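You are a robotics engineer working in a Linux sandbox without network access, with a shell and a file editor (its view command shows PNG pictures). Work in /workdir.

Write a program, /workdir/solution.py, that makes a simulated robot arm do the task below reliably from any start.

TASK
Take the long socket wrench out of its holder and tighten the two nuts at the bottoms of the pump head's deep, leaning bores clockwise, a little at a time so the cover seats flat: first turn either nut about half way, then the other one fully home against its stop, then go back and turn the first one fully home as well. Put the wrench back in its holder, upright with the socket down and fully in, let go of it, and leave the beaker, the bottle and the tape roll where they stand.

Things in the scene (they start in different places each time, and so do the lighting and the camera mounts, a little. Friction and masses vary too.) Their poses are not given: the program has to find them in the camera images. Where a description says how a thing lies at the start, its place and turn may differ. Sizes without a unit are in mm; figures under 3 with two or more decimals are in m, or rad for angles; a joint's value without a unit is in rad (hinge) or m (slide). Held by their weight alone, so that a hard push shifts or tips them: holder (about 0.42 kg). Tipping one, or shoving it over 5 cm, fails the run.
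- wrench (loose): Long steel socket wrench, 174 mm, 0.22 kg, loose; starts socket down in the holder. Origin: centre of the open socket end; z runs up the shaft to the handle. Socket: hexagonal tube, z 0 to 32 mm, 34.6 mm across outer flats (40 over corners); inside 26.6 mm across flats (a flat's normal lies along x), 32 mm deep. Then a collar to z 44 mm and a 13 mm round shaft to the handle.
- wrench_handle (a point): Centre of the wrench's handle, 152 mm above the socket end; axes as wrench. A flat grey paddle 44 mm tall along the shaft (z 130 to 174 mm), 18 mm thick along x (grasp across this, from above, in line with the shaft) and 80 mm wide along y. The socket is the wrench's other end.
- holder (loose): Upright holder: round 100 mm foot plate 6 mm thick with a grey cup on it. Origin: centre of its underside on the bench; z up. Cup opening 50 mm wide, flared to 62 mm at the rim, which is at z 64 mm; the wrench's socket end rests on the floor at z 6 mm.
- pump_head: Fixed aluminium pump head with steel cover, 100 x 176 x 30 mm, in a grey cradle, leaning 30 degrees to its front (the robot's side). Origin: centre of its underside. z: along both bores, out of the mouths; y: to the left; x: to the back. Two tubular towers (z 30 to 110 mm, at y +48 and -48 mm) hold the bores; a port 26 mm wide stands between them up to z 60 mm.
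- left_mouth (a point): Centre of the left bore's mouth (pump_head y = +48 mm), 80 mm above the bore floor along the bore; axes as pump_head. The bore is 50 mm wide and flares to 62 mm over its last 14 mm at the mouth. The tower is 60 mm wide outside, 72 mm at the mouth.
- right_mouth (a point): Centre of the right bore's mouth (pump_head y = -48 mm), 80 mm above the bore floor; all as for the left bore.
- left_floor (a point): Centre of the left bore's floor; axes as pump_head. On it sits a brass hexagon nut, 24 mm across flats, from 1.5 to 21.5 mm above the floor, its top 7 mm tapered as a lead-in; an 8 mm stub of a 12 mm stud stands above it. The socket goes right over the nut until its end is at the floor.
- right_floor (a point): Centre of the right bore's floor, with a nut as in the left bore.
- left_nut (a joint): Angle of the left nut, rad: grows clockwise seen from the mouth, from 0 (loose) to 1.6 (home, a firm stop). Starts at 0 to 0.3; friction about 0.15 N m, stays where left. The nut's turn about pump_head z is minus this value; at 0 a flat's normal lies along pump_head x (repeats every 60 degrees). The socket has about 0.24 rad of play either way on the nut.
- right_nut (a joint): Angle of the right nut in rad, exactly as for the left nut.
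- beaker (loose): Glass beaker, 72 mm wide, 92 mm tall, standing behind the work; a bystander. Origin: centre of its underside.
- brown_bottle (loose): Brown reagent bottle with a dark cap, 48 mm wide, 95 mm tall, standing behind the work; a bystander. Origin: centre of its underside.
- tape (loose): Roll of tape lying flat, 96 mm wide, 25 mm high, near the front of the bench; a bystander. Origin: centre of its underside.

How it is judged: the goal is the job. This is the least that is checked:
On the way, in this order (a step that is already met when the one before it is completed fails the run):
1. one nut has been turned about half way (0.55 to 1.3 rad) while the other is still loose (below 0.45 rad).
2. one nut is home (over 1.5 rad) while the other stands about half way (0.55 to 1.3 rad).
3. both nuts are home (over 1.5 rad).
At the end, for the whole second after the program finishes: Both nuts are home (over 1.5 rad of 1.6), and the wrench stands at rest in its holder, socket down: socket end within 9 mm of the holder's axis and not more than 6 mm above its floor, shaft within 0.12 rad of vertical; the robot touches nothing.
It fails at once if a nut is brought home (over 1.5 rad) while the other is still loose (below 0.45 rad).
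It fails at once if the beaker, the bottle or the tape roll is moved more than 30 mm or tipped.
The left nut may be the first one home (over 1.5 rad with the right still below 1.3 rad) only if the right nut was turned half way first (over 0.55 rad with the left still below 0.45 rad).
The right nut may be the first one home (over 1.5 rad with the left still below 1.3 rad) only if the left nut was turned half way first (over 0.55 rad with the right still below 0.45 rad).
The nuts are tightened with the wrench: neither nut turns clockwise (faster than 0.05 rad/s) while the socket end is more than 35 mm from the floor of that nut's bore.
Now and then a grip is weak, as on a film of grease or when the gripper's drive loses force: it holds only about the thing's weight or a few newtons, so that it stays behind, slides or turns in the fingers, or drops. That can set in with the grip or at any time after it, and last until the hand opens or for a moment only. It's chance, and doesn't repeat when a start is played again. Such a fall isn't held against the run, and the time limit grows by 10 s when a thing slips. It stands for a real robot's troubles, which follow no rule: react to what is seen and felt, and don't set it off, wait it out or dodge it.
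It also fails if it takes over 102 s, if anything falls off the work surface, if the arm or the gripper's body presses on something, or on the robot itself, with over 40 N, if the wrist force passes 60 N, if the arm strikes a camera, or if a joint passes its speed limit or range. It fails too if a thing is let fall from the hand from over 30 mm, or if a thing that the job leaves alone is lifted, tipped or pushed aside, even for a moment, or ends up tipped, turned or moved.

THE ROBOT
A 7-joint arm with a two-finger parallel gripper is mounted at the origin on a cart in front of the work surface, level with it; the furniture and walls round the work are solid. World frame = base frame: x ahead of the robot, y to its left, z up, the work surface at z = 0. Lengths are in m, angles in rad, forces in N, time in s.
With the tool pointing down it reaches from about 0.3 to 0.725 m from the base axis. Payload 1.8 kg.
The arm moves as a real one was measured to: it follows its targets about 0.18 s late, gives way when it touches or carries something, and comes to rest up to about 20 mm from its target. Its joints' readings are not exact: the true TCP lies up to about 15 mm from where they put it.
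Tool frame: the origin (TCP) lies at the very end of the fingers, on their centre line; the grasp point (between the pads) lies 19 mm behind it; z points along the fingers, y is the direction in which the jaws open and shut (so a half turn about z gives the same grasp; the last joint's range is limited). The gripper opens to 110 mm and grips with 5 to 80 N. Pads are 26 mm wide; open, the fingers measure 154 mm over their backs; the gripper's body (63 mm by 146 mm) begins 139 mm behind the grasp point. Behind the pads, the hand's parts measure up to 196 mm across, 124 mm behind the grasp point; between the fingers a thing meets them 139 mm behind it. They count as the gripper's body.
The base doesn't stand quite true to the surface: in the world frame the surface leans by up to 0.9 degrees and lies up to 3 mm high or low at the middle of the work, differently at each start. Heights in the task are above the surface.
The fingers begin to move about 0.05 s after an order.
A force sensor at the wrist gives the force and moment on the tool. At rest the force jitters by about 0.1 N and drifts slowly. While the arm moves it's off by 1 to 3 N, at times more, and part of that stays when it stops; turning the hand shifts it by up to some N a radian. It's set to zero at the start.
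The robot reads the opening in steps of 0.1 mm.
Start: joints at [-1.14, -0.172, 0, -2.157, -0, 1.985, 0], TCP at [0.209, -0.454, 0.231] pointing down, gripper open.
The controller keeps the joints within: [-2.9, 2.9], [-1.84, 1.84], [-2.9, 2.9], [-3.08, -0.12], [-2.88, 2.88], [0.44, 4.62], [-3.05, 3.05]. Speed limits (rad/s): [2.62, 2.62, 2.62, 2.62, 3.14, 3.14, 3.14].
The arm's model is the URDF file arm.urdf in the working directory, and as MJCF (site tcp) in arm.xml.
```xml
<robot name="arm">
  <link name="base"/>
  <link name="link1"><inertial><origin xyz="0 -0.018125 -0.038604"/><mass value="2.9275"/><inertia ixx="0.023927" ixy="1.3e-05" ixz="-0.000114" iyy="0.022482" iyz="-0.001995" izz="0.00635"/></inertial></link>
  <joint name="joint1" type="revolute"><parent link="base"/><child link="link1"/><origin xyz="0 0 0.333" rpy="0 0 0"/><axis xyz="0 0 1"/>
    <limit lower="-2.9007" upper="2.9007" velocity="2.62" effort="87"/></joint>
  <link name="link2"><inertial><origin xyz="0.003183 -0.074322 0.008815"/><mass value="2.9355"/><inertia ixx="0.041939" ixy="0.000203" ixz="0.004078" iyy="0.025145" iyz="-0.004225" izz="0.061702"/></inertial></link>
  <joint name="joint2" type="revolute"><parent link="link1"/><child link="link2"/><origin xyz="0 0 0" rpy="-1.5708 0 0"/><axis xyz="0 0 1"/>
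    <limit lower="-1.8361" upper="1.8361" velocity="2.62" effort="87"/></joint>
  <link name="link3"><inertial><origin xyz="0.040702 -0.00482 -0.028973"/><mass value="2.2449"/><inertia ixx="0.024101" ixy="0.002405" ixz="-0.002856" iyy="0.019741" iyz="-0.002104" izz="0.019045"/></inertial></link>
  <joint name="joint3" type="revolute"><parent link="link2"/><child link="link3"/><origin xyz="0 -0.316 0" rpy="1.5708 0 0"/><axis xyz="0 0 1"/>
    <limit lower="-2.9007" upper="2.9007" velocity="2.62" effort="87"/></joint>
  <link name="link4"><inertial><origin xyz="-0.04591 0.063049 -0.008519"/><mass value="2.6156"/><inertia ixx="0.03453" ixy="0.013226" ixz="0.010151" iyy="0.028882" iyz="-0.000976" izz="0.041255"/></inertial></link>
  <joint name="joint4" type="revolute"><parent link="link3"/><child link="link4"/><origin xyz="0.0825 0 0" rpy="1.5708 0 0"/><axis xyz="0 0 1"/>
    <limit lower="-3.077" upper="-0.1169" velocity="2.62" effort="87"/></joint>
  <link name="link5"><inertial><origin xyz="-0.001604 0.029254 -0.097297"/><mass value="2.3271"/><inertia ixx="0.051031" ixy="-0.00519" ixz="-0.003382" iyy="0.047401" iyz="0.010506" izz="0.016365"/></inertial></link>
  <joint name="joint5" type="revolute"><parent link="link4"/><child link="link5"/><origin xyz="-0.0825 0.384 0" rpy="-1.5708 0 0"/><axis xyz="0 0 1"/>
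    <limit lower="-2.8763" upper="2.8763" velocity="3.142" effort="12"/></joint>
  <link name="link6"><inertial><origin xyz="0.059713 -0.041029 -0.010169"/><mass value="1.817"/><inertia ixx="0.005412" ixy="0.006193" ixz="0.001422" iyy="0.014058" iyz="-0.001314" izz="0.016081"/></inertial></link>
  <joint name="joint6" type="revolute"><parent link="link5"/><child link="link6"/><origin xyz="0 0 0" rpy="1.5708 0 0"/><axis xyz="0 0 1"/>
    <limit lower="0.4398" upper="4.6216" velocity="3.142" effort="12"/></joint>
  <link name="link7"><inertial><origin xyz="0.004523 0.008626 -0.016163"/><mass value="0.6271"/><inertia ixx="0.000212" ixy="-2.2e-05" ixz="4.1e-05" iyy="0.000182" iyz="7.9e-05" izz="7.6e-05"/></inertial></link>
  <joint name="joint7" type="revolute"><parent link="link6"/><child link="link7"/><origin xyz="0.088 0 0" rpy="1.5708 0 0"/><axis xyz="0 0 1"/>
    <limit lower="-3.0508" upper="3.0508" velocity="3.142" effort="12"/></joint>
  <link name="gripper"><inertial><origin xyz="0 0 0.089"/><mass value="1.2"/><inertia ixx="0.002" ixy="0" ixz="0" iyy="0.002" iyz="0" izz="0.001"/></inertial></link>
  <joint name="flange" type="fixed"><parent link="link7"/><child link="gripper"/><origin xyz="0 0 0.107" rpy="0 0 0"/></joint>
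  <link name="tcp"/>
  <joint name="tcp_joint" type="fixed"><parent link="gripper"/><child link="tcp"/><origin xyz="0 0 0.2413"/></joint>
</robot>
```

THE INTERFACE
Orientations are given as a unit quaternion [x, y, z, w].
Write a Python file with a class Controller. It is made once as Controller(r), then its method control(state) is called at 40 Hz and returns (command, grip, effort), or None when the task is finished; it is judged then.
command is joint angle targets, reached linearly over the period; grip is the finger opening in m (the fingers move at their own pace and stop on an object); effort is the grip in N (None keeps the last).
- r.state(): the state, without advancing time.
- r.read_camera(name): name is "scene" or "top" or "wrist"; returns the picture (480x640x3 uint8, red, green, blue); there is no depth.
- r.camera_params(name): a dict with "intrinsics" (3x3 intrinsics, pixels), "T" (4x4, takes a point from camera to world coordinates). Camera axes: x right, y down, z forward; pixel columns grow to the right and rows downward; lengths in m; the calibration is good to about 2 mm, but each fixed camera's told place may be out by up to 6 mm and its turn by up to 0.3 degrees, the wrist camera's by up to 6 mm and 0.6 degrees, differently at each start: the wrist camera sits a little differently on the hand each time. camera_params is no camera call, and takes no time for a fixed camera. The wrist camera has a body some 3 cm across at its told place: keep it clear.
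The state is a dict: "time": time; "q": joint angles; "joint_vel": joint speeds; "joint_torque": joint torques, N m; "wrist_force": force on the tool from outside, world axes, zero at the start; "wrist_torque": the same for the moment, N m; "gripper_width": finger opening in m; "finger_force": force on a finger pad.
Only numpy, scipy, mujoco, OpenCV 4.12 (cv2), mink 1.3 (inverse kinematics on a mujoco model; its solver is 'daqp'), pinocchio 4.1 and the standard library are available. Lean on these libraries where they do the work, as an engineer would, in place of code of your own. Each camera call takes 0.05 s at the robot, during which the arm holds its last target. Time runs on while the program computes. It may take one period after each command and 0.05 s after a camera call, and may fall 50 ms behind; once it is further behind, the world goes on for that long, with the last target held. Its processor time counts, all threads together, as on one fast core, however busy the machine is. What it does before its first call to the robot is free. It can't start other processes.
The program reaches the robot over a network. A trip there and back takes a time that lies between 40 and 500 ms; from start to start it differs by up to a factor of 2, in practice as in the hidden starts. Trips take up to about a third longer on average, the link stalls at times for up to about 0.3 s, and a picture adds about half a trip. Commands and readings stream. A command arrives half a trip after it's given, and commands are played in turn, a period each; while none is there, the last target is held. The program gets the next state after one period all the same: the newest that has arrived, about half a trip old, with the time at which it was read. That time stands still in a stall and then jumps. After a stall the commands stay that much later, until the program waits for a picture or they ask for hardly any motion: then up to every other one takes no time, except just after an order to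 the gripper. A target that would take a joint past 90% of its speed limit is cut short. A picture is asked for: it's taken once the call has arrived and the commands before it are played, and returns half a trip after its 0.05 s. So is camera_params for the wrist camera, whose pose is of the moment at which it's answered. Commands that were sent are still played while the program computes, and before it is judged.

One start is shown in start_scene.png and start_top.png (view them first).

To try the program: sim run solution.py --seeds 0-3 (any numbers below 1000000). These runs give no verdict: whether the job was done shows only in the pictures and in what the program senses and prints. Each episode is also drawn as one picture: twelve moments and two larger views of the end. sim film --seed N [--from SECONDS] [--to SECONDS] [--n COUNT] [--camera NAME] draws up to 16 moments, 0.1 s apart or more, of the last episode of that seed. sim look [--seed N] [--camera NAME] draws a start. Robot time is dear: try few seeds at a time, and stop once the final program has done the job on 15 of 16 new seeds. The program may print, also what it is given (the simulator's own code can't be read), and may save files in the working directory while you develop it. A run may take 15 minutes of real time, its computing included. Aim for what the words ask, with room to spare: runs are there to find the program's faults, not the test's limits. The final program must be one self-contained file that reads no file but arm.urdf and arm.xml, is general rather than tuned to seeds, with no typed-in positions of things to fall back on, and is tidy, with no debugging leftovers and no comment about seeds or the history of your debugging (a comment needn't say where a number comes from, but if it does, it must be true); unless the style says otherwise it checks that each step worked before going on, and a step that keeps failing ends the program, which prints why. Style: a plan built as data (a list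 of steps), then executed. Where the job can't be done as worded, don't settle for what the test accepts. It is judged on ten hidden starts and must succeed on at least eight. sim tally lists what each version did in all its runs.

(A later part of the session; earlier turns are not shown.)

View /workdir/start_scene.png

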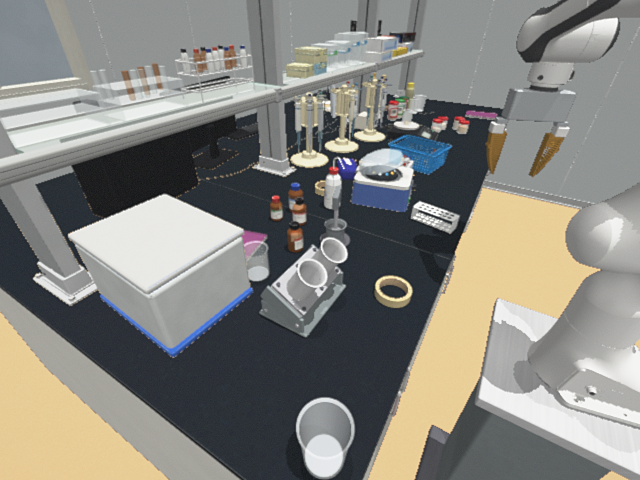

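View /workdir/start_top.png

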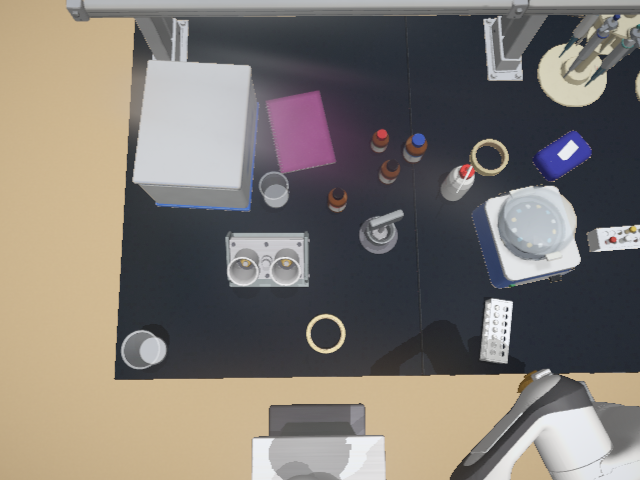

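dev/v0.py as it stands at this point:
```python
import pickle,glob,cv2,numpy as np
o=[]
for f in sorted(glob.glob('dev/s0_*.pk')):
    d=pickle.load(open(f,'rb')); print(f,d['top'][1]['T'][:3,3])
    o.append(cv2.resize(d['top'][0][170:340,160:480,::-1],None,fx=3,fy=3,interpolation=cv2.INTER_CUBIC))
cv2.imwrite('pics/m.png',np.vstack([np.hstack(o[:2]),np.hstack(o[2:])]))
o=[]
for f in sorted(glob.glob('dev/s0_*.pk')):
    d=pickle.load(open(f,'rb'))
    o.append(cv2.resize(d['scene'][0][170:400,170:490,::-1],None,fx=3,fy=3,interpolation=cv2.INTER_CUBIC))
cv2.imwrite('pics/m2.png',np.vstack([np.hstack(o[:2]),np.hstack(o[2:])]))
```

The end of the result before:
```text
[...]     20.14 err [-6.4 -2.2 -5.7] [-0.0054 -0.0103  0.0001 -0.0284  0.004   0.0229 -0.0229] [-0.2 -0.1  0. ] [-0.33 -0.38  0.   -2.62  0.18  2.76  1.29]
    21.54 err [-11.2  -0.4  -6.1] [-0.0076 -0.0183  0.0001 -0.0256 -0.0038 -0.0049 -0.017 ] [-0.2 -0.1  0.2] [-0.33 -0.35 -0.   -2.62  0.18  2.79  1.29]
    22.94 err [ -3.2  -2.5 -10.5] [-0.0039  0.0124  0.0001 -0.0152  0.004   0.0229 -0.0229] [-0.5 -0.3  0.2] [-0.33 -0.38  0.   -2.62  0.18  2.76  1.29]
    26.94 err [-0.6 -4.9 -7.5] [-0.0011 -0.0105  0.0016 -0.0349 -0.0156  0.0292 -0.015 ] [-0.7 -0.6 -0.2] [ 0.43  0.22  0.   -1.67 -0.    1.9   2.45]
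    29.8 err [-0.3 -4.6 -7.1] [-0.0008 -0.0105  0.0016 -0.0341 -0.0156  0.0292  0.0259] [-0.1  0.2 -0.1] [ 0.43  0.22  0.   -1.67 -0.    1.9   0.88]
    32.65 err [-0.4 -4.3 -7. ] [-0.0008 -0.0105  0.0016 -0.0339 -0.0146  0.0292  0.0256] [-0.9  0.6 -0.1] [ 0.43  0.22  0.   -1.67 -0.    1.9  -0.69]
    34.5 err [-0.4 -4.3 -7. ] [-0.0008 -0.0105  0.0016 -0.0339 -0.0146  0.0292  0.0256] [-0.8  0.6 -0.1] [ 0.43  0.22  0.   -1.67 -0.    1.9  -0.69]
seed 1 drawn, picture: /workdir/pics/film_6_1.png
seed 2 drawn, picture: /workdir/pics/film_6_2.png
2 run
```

```bash
cd /workdir; ls dev; python -c "
import pickle,glob,cv2,numpy as np
for k,f in enumerate(sorted(glob.glob('dev/e1_*'))):
    l,p=pickle.load(open(f,'rb')); I=[x[1][...,::-1] for x in p[2:]]
    cv2.imwrite(f'pics/m{k}.png',np.vstack([np.hstack(I[i:i+3]) for i in(0,3,6)]))
"
```

View /workdir/pics/m0.png

View /workdir/pics/m1.png

```text
e1_0.472.pk
e1_0.572.pk
p0.py
p1.py
s0_0_1018.pk
s0_1_1017.pk
s0_2_1020.pk
s0_3_1021.pk
v0.py
v1.py
v2.py
vis.py
```

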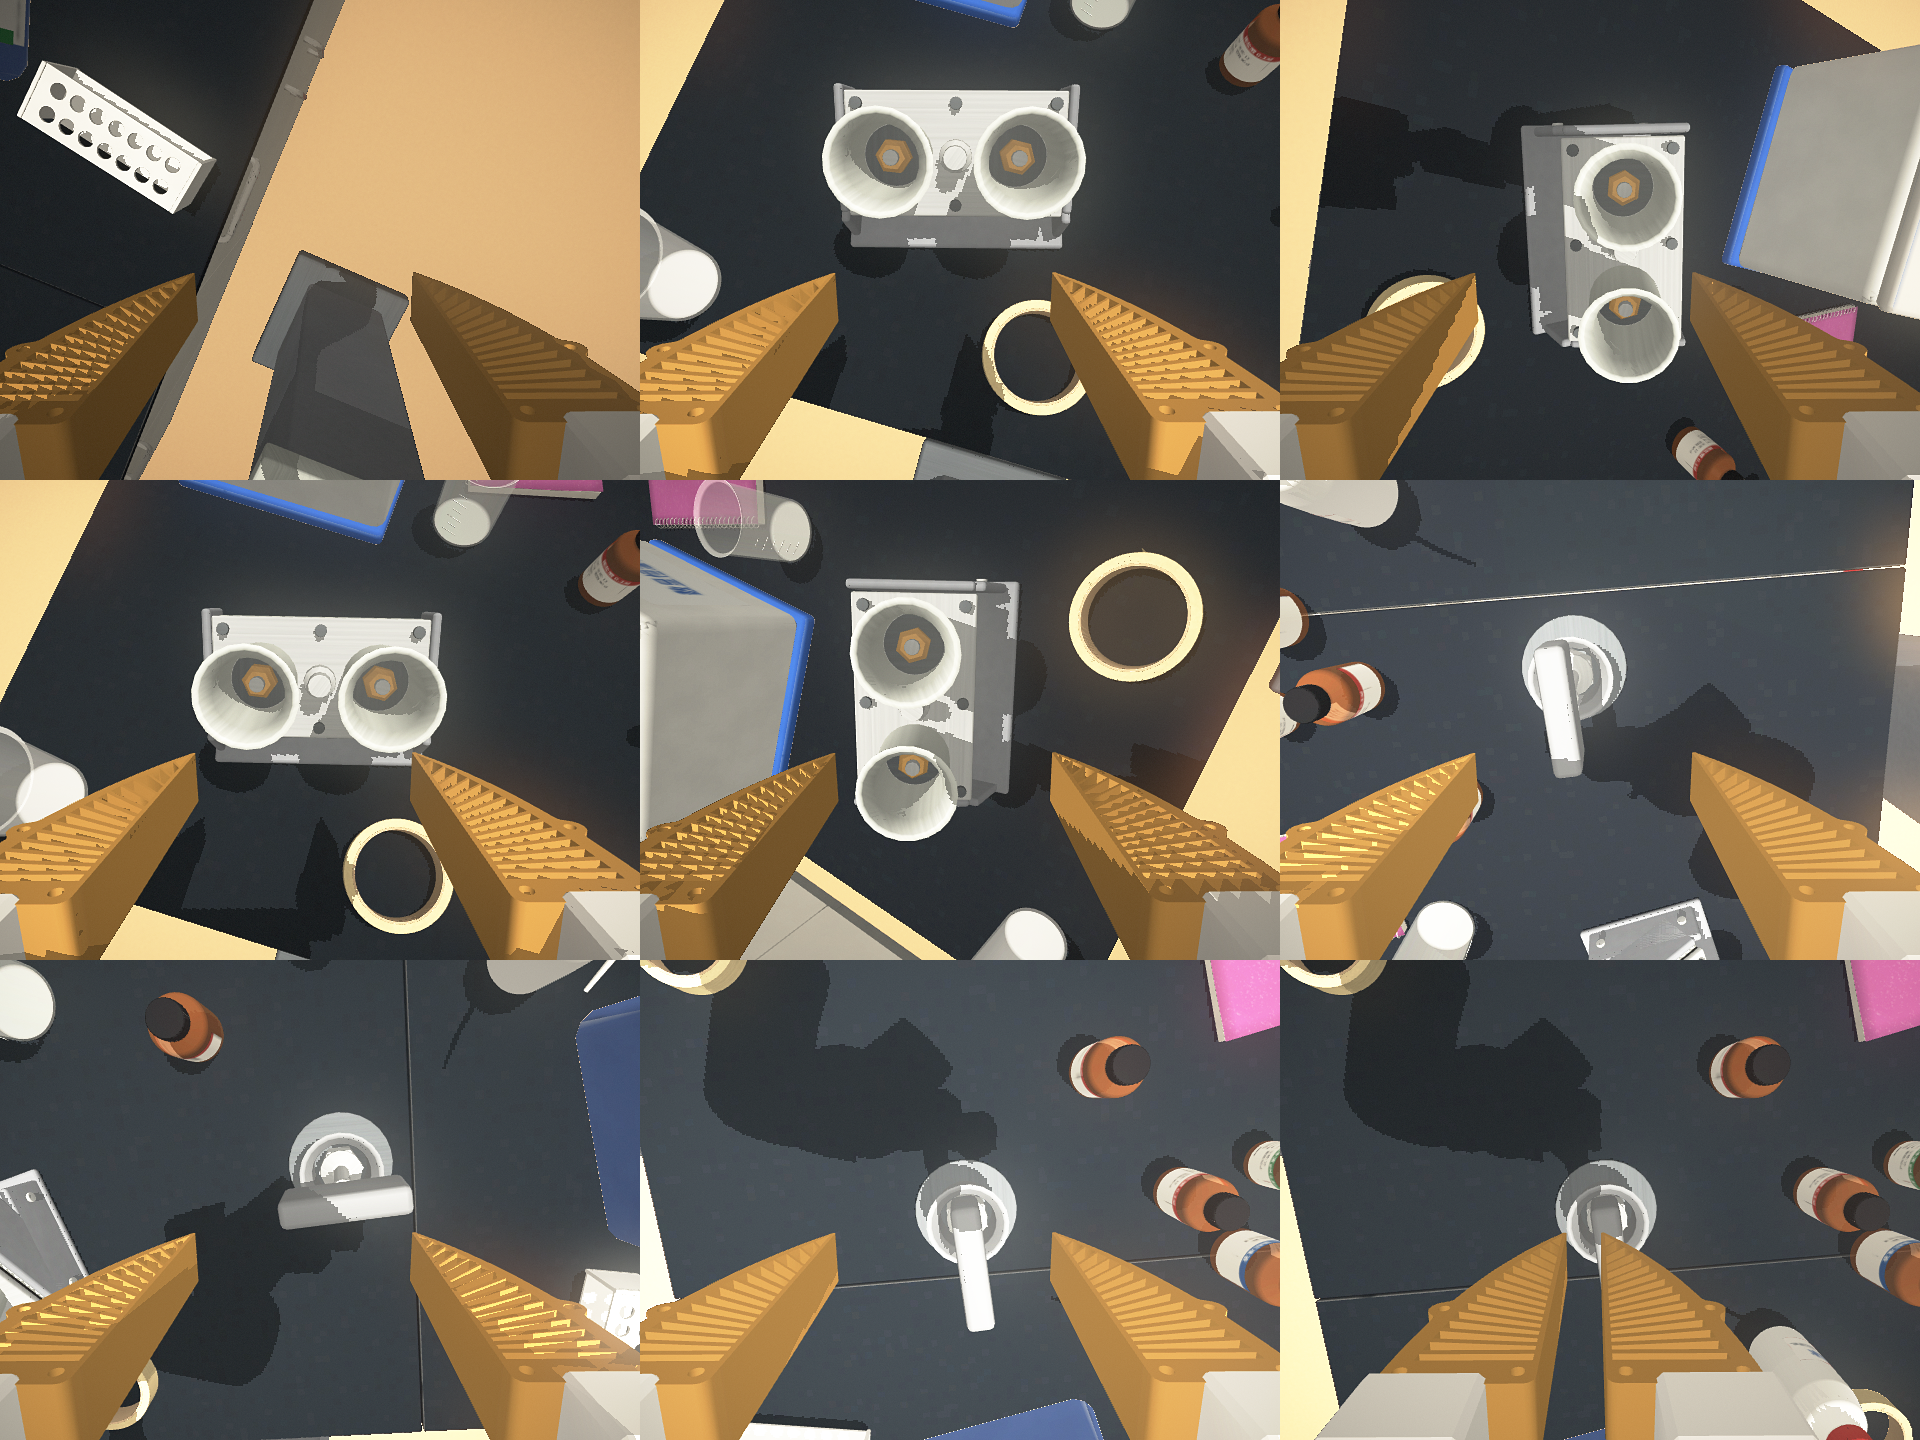

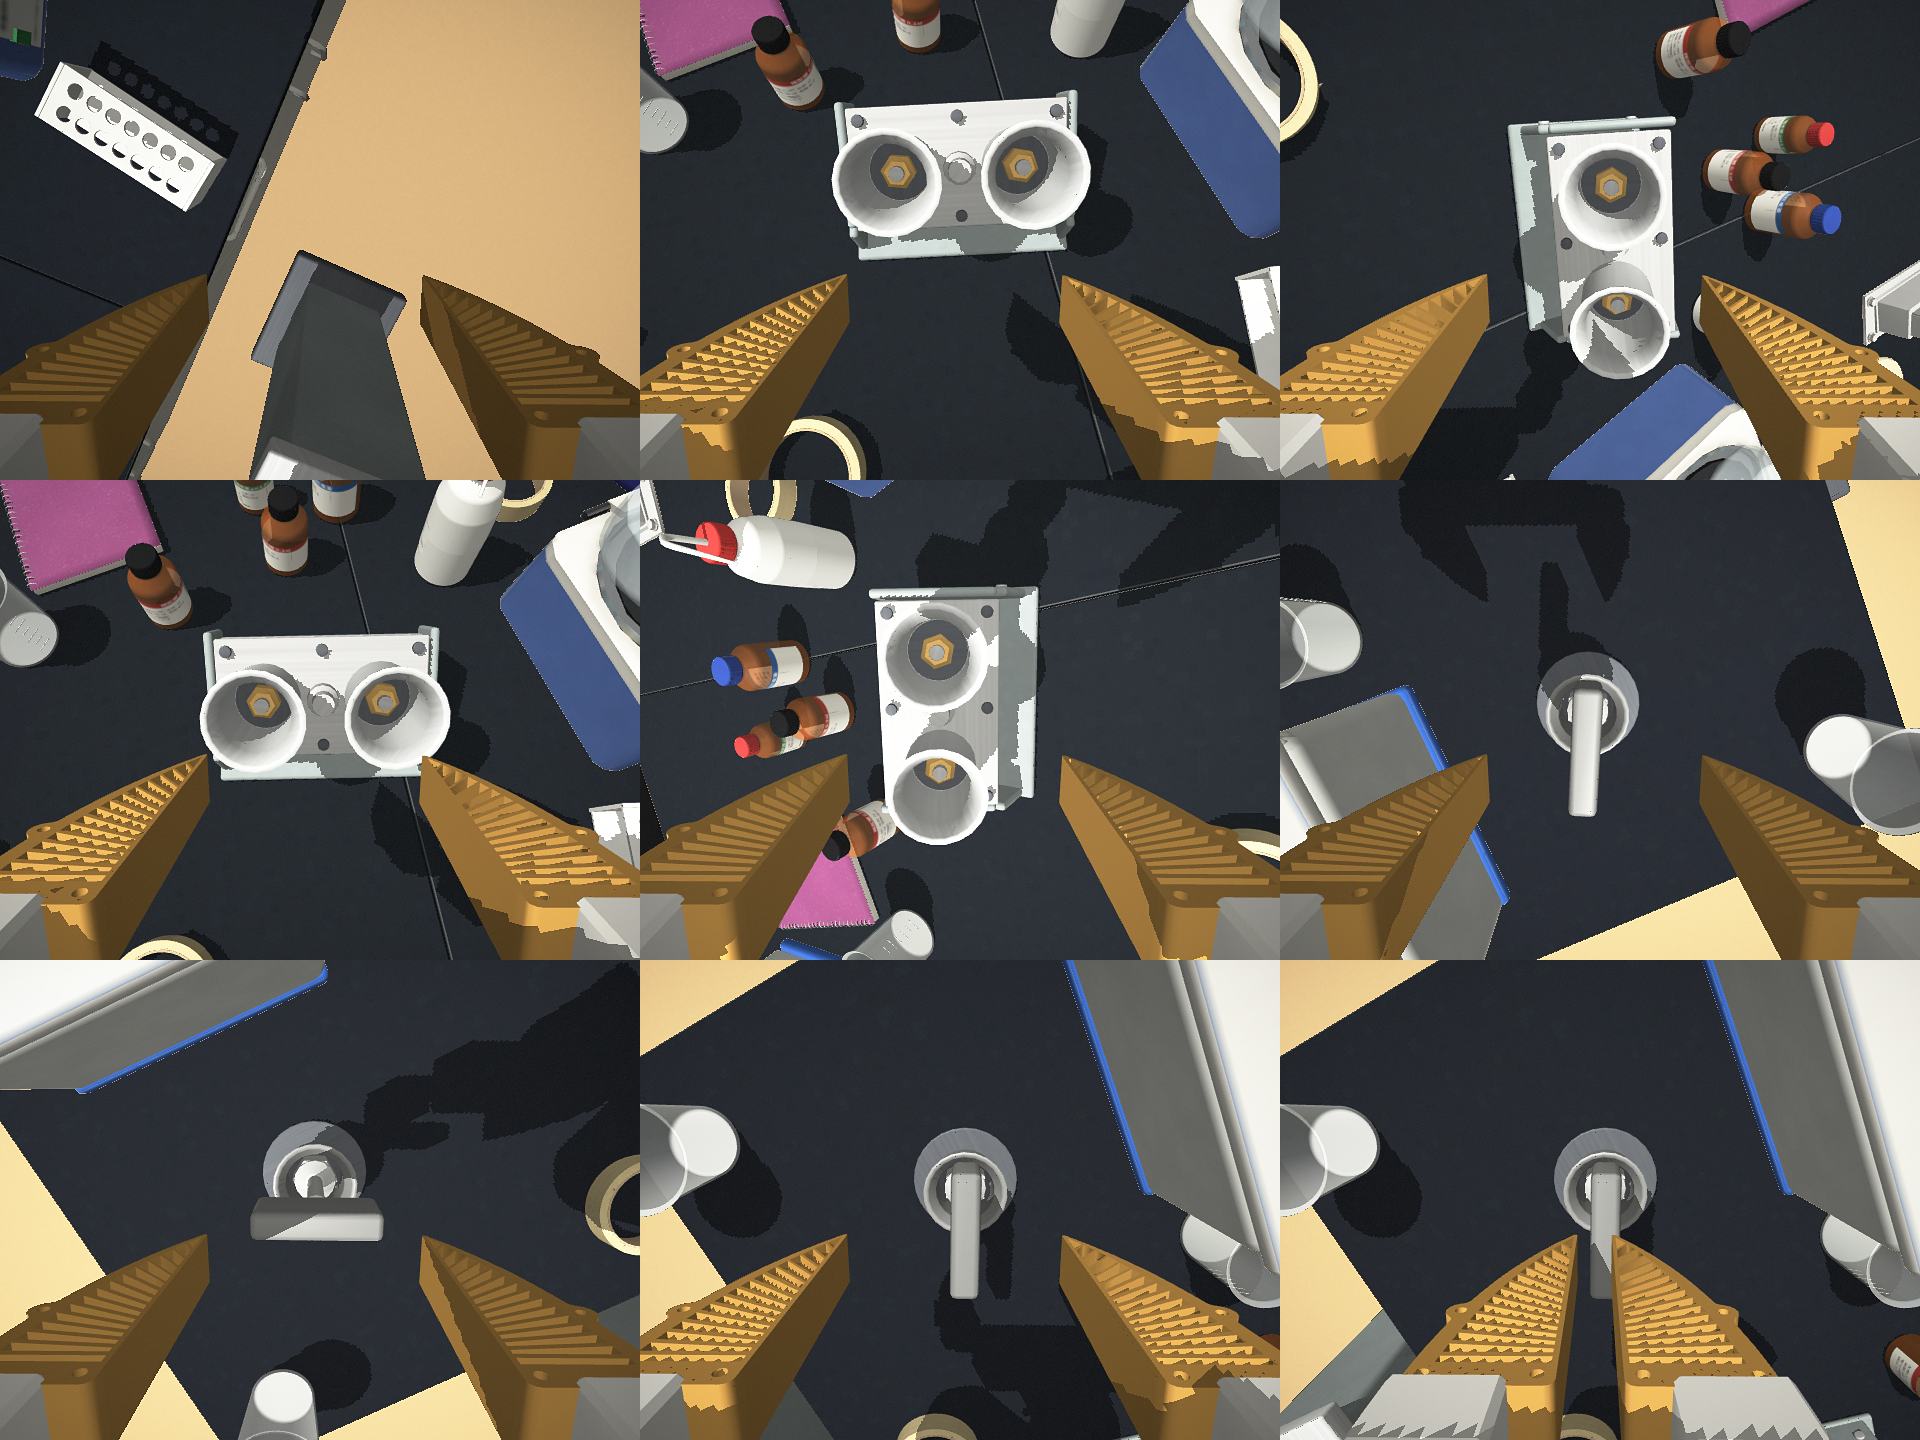

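```bash
cd /workdir; cat > dev/plot.py <<'E'
import numpy as np,cv2
COL=[(200,0,0),(0,150,0),(0,0,220),(0,150,200),(180,0,180),(120,120,0),(0,0,0)]
def plot(panels,fn,W=1800,H=170,marks=()):
    out=[]
    for name,t,Y in panels:
        Y=np.asarray(Y,float).reshape(len(t),-1); im=np.full((H,W,3),255,np.uint8); lo,hi=Y.min(),Y.max()+1e-9
        X=lambda x:(x-t[0])/(t[-1]-t[0])*(W-1)
        for s in range(int(t[0])+1,int(t[-1])+1):
            cv2.line(im,(int(X(s)),0),(int(X(s)),H),(230,230,230)); cv2.putText(im,str(s),(int(X(s)),H-3),0,.35,(0,0,0))
        y=lambda v:(H-12)-(v-lo)/(hi-lo)*(H-24)
        cv2.line(im,(0,int(np.clip(y(0),-5,999))),(W,int(np.clip(y(0),-5,999))),(170,170,170))
        for k in range(Y.shape[1]): cv2.polylines(im,[np.c_[X(np.array(t)),y(Y[:,k])].astype(np.int32)],False,COL[k%7],1,cv2.LINE_AA)
        cv2.putText(im,f'{name} [{lo:.4g},{hi:.4g}]',(5,12),0,.45,(0,0,0)); im[-1]=0; out.append(im)
    cv2.imwrite(fn,np.vstack(out))
E
cat > dev/id.py <<'E'
import sys; sys.path.insert(0,'dev')
from plot import *
import pickle,glob,mujoco
np.set_printoptions(precision=3,suppress=True,linewidth=150)
m=mujoco.MjModel.from_xml_path('arm.xml'); d=mujoco.MjData(m)
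for f in sorted(glob.glob('dev/e1_*')):
    l,p=pickle.load(open(f,'rb'))
    t=np.array([s['time'] for s,_ in l]);q=np.array([s['q'] for s,_ in l]);c=np.array([x for _,x in l]);tau=np.array([s['joint_torque'] for s,_ in l]);v=np.array([s['joint_vel'] for s,_ in l])
    G=[];JJ=[]
    for x in q:
        d.qpos[:]=x;mujoco.mj_forward(m,d);G.append(d.qfrc_bias.copy());J=np.zeros((6,7));mujoco.mj_jacSite(m,d,J[:3],J[3:],0);JJ.append(J)
    G=np.array(G);JJ=np.array(JJ)
    k=(t>13)&(t<25)
    plot([(f'j{j+1}',t[k],np.c_[c[k,j],q[k,j]]) for j in(0,1,3,4,5)]+[('tau-g',t[k],(tau-G)[k][:,[0,1,3,5]])],'pics/m.png')
    plot([(f'e{j+1}',t,np.c_[c[:,j]-q[:,j],v[:,j]*.2]) for j in range(7)]+[('F',t,[s['wrist_force'] for s,_ in l]),('M',t,[s['wrist_torque'] for s,_ in l])],'pics/m2.png',H=140)
E
python dev/id.py
```

View /workdir/pics/m.png

View /workdir/pics/m2.png

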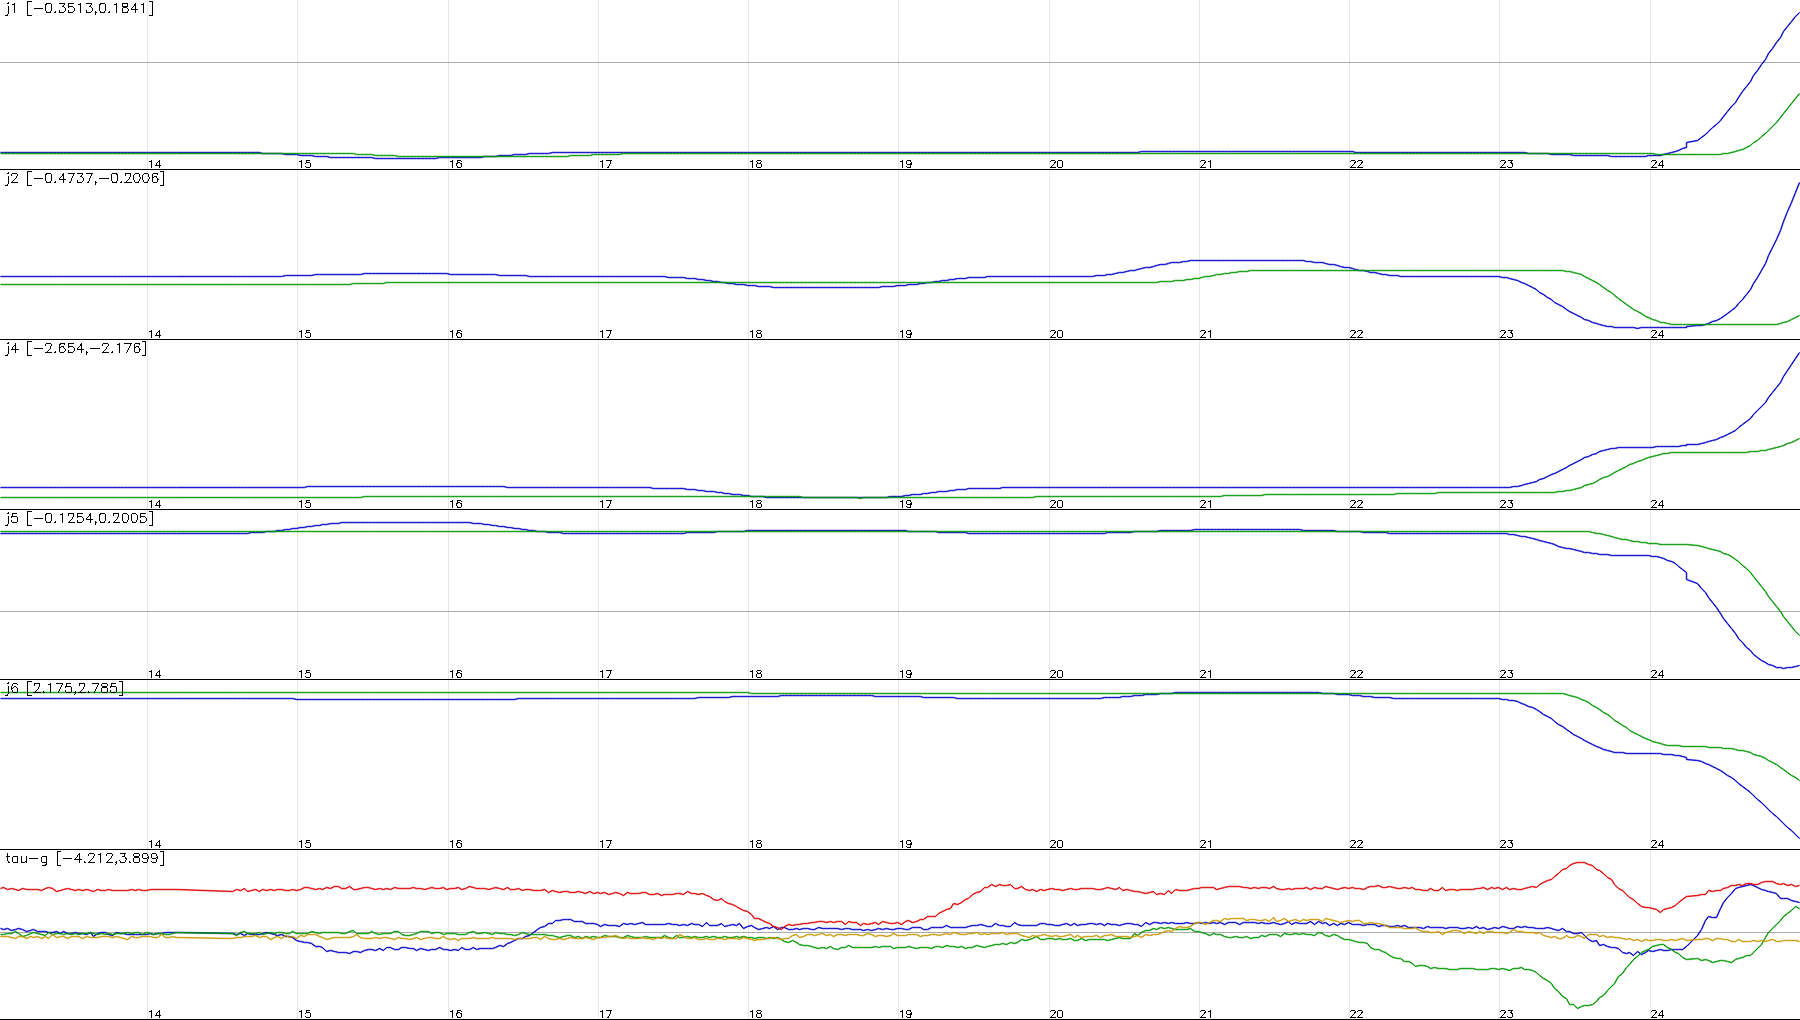

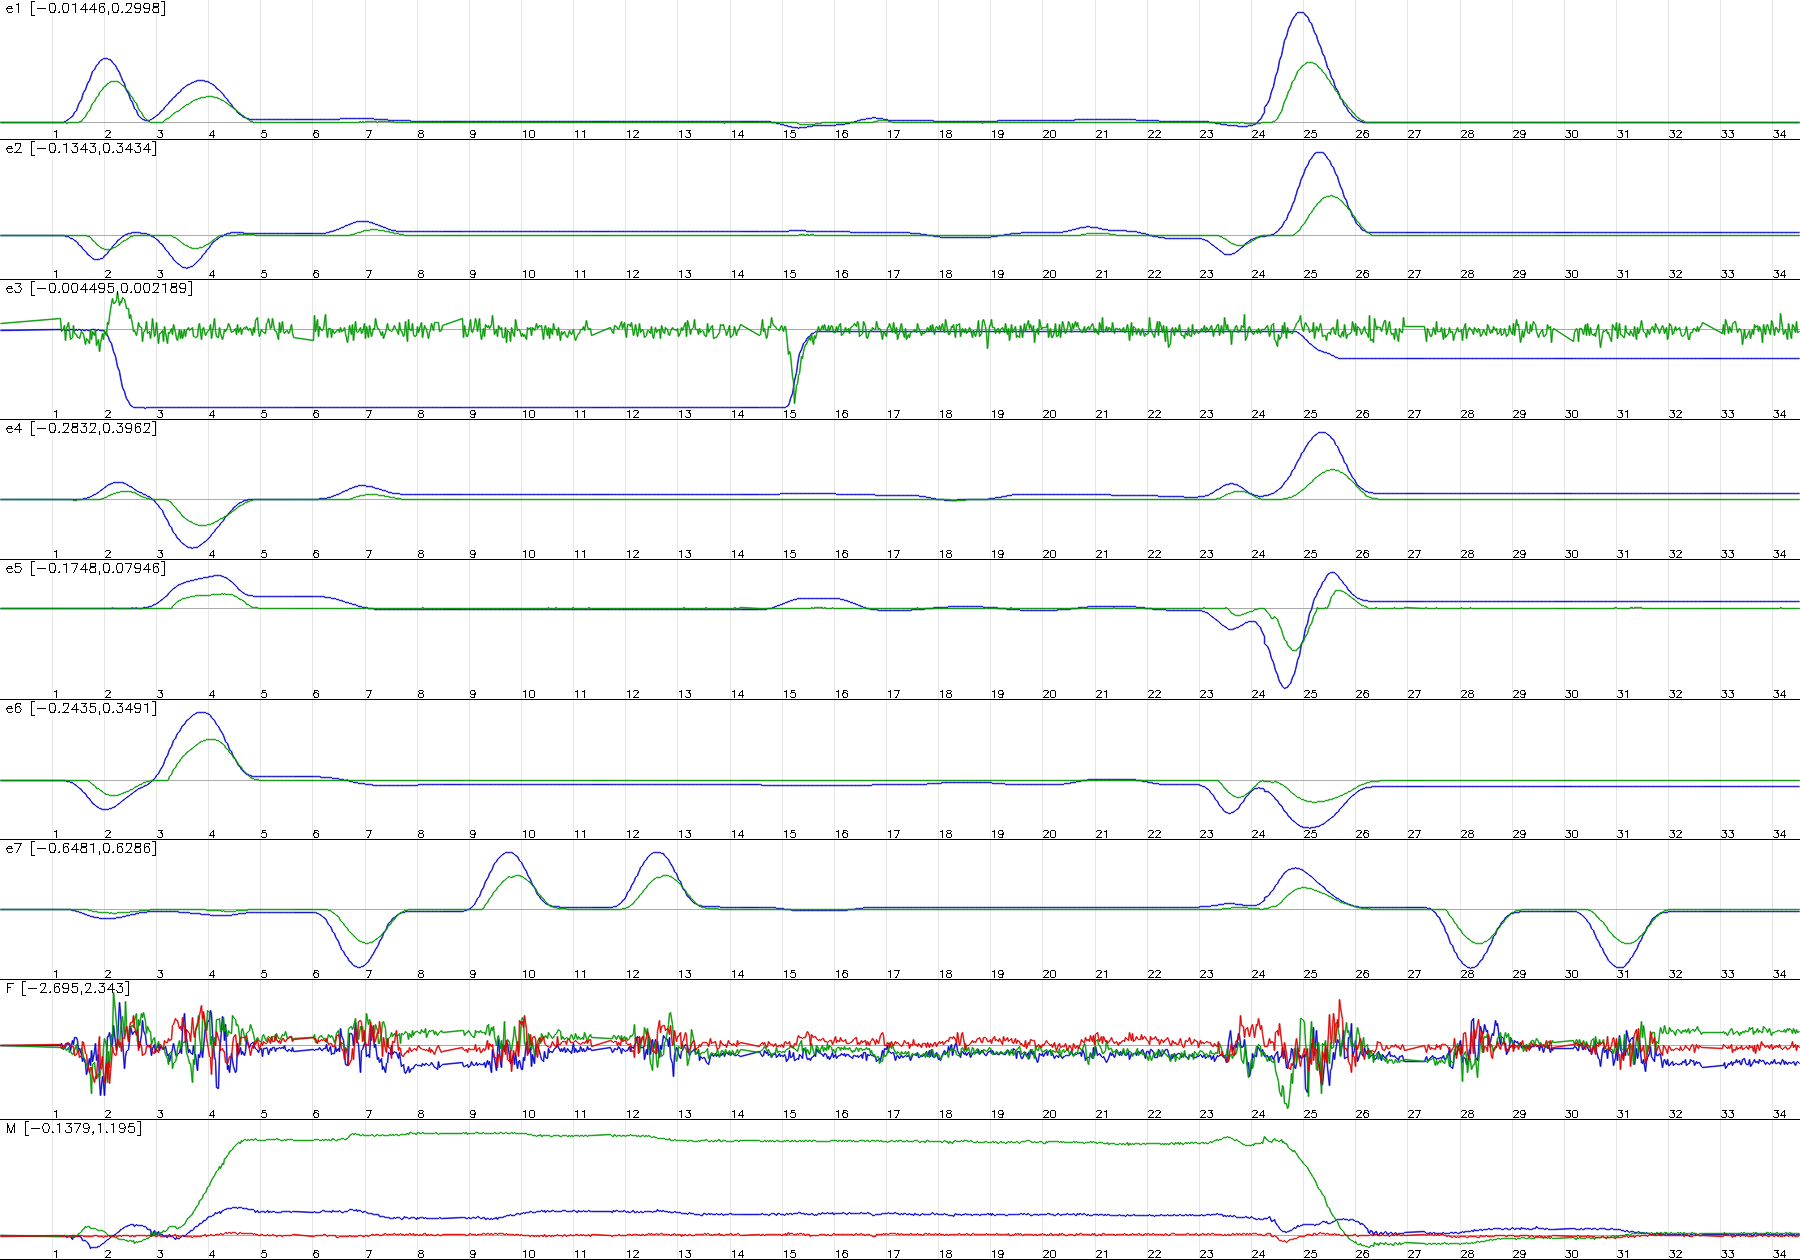

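```bash
cd /workdir; cat > dev/id2.py <<'E'
import pickle,glob,mujoco,numpy as np
np.set_printoptions(precision=3,suppress=True,linewidth=150)
m=mujoco.MjModel.from_xml_path('arm.xml'); d=mujoco.MjData(m)
for f in sorted(glob.glob('dev/e1_*')):
    l,p=pickle.load(open(f,'rb'))
    t=np.array([s['time'] for s,_ in l]);q=np.array([s['q'] for s,_ in l]);c=np.array([x for _,x in l]);tau=np.array([s['joint_torque'] for s,_ in l]);v=np.array([s['joint_vel'] for s,_ in l])
    G=[];JJ=[];MM=[]
    for x,vv in zip(q,v):
        d.qpos[:]=x;d.qvel[:]=0;mujoco.mj_forward(m,d);G.append(d.qfrc_bias.copy());J=np.zeros((6,7));mujoco.mj_jacSite(m,d,J[:3],J[3:],0);JJ.append(J)
    G=np.array(G);JJ=np.array(JJ)
    for off in (0,.12,.2413):
      best=None
      for lag in np.arange(2,10,.5):
        idx=np.arange(len(t)); cl=np.stack([np.interp(idx-lag,idx,c[:,j]) for j in range(7)],1)
        A=[];b=[]
        for i in range(20,len(t)):
            if abs(v[i]).max()>.25 or abs(t[i]-t[i-12]-.3)>.012: continue
            d.qpos[:]=q[i];mujoco.mj_forward(m,d);J=np.zeros((6,7));mujoco.mj_jac(m,d,J[:3],J[3:],d.site_xpos[0]-off*d.site_xmat[0].reshape(3,3)[:,2],m.nbody-1)
            e=cl[i]-q[i]
            A.append(np.c_[np.diag(e),J[:3].T@J[:3]@e,J[3:].T@J[3:]@e,-np.diag(v[i]),-J[:3].T@J[:3]@v[i],-J[3:].T@J[3:]@v[i],np.eye(7),J[2]]);b.append(tau[i]-G[i])
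        A=np.vstack(A);b=np.concatenate(b);x=np.linalg.lstsq(A,b,rcond=None)[0];r=(A@x-b).std()
        if best is None or r<best[0]: best=(r,lag,x)
      print(off,best[:2],'\n K',best[2][:9],'\n D',best[2][9:18],'\n b',best[2][18:])
    for j in range(7):
        for sg in(1,-1):
            k=(sg*v[:,j]>.012)&(sg*v[:,j]<.1)&(abs(v).max(1)<.25)
            if k.any(): print(j+1,sg,k.sum(),np.median((tau-G)[k,j]).round(2),end=' | ')
        print()
E
python dev/id2.py
```

```text
0 (np.float64(0.18280997068607177), np.float64(6.0)) 
 K [ 52.906  46.983  64.653  44.486  35.406  15.371  12.592 108.999   9.052] 
 D [ 7.065  7.182  4.283  8.311  3.575  0.618  2.171 -1.913  0.387] 
 b [-0.022  0.724 -0.004 -0.718  0.028 -0.354  0.013  2.148]
0.12 (np.float64(0.1258638515221533), np.float64(6.0)) 
 K [ 40.793  41.262  71.476  34.909  34.362  19.262  10.476 222.508  12.634] 
 D [ 5.775  7.265  3.559  7.247  2.951  1.393  1.558 11.259  1.377] 
 b [ 0.018  0.7    0.027 -0.563  0.01  -0.267  0.018  1.61 ]
0.2413 (np.float64(0.07265735749504158), np.float64(6.5)) 
 K [ 35.973  29.89   65.127  25.83   33.383  25.713   8.027 377.987  17.012] 
 D [ 4.215  6.316  1.941  6.069  2.593  2.297  0.844 28.809  2.233] 
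 b [ 0.027  0.3    0.013  0.069 -0.013  0.035  0.024  0.12 ]
1 1 31 0.83 | 1 -1 29 -0.76 | 
2 1 44 0.11 | 2 -1 19 -3.05 | 
3 -1 3 -0.68 | 
4 1 46 2.5 | 4 -1 15 0.53 | 
5 1 10 0.99 | 5 -1 15 -0.88 | 
6 1 35 0.86 | 6 -1 43 -0.45 | 
7 1 27 0.5 | 7 -1 63 -0.51 | 
0 (np.float64(0.20370261535977563), np.float64(8.5)) 
 K [ 64.378  46.588  65.664  41.336  32.923  19.688  13.972 184.127   6.877] 
 D [ 8.146  9.571 -8.183  6.198  3.314  1.681  2.074  6.369  0.387] 
 b [-0.383  0.285 -0.298 -0.534 -0.019 -0.382  0.032  1.199]
0.12 (np.float64(0.13309755646959), np.float64(8.5)) 
 K [ 49.449  41.763  57.063  33.412  34.616  22.11   11.956 275.018  10.104] 
 D [ 6.428  8.434 -5.907  5.806  4.002  1.935  1.7   18.274  0.927] 
 b [-0.326  1.095 -0.315 -1.242 -0.003 -0.52   0.027  2.479]
0.2413 (np.float64(0.08461527403743806), np.float64(9.0)) 
 K [ 36.925  30.288  49.189  25.323  35.114  25.799   9.103 387.709  14.665] 
 D [ 3.874  6.016 -2.841  5.214  4.551  2.172  0.955 31.199  1.53 ] 
 b [-0.202  0.609 -0.263 -0.649  0.015 -0.134  0.019  1.381]
1 1 42 0.57 | 1 -1 18 -1.01 | 
2 1 38 -0.22 | 2 -1 17 -3.29 | 
3 -1 7 -1.03 | 
4 1 53 2.42 | 4 -1 21 0.48 | 
5 1 13 0.81 | 5 -1 10 -0.8 | 
6 1 7 0.75 | 6 -1 43 -0.45 | 
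7 1 38 0.51 | 7 -1 73 -0.51 |
```

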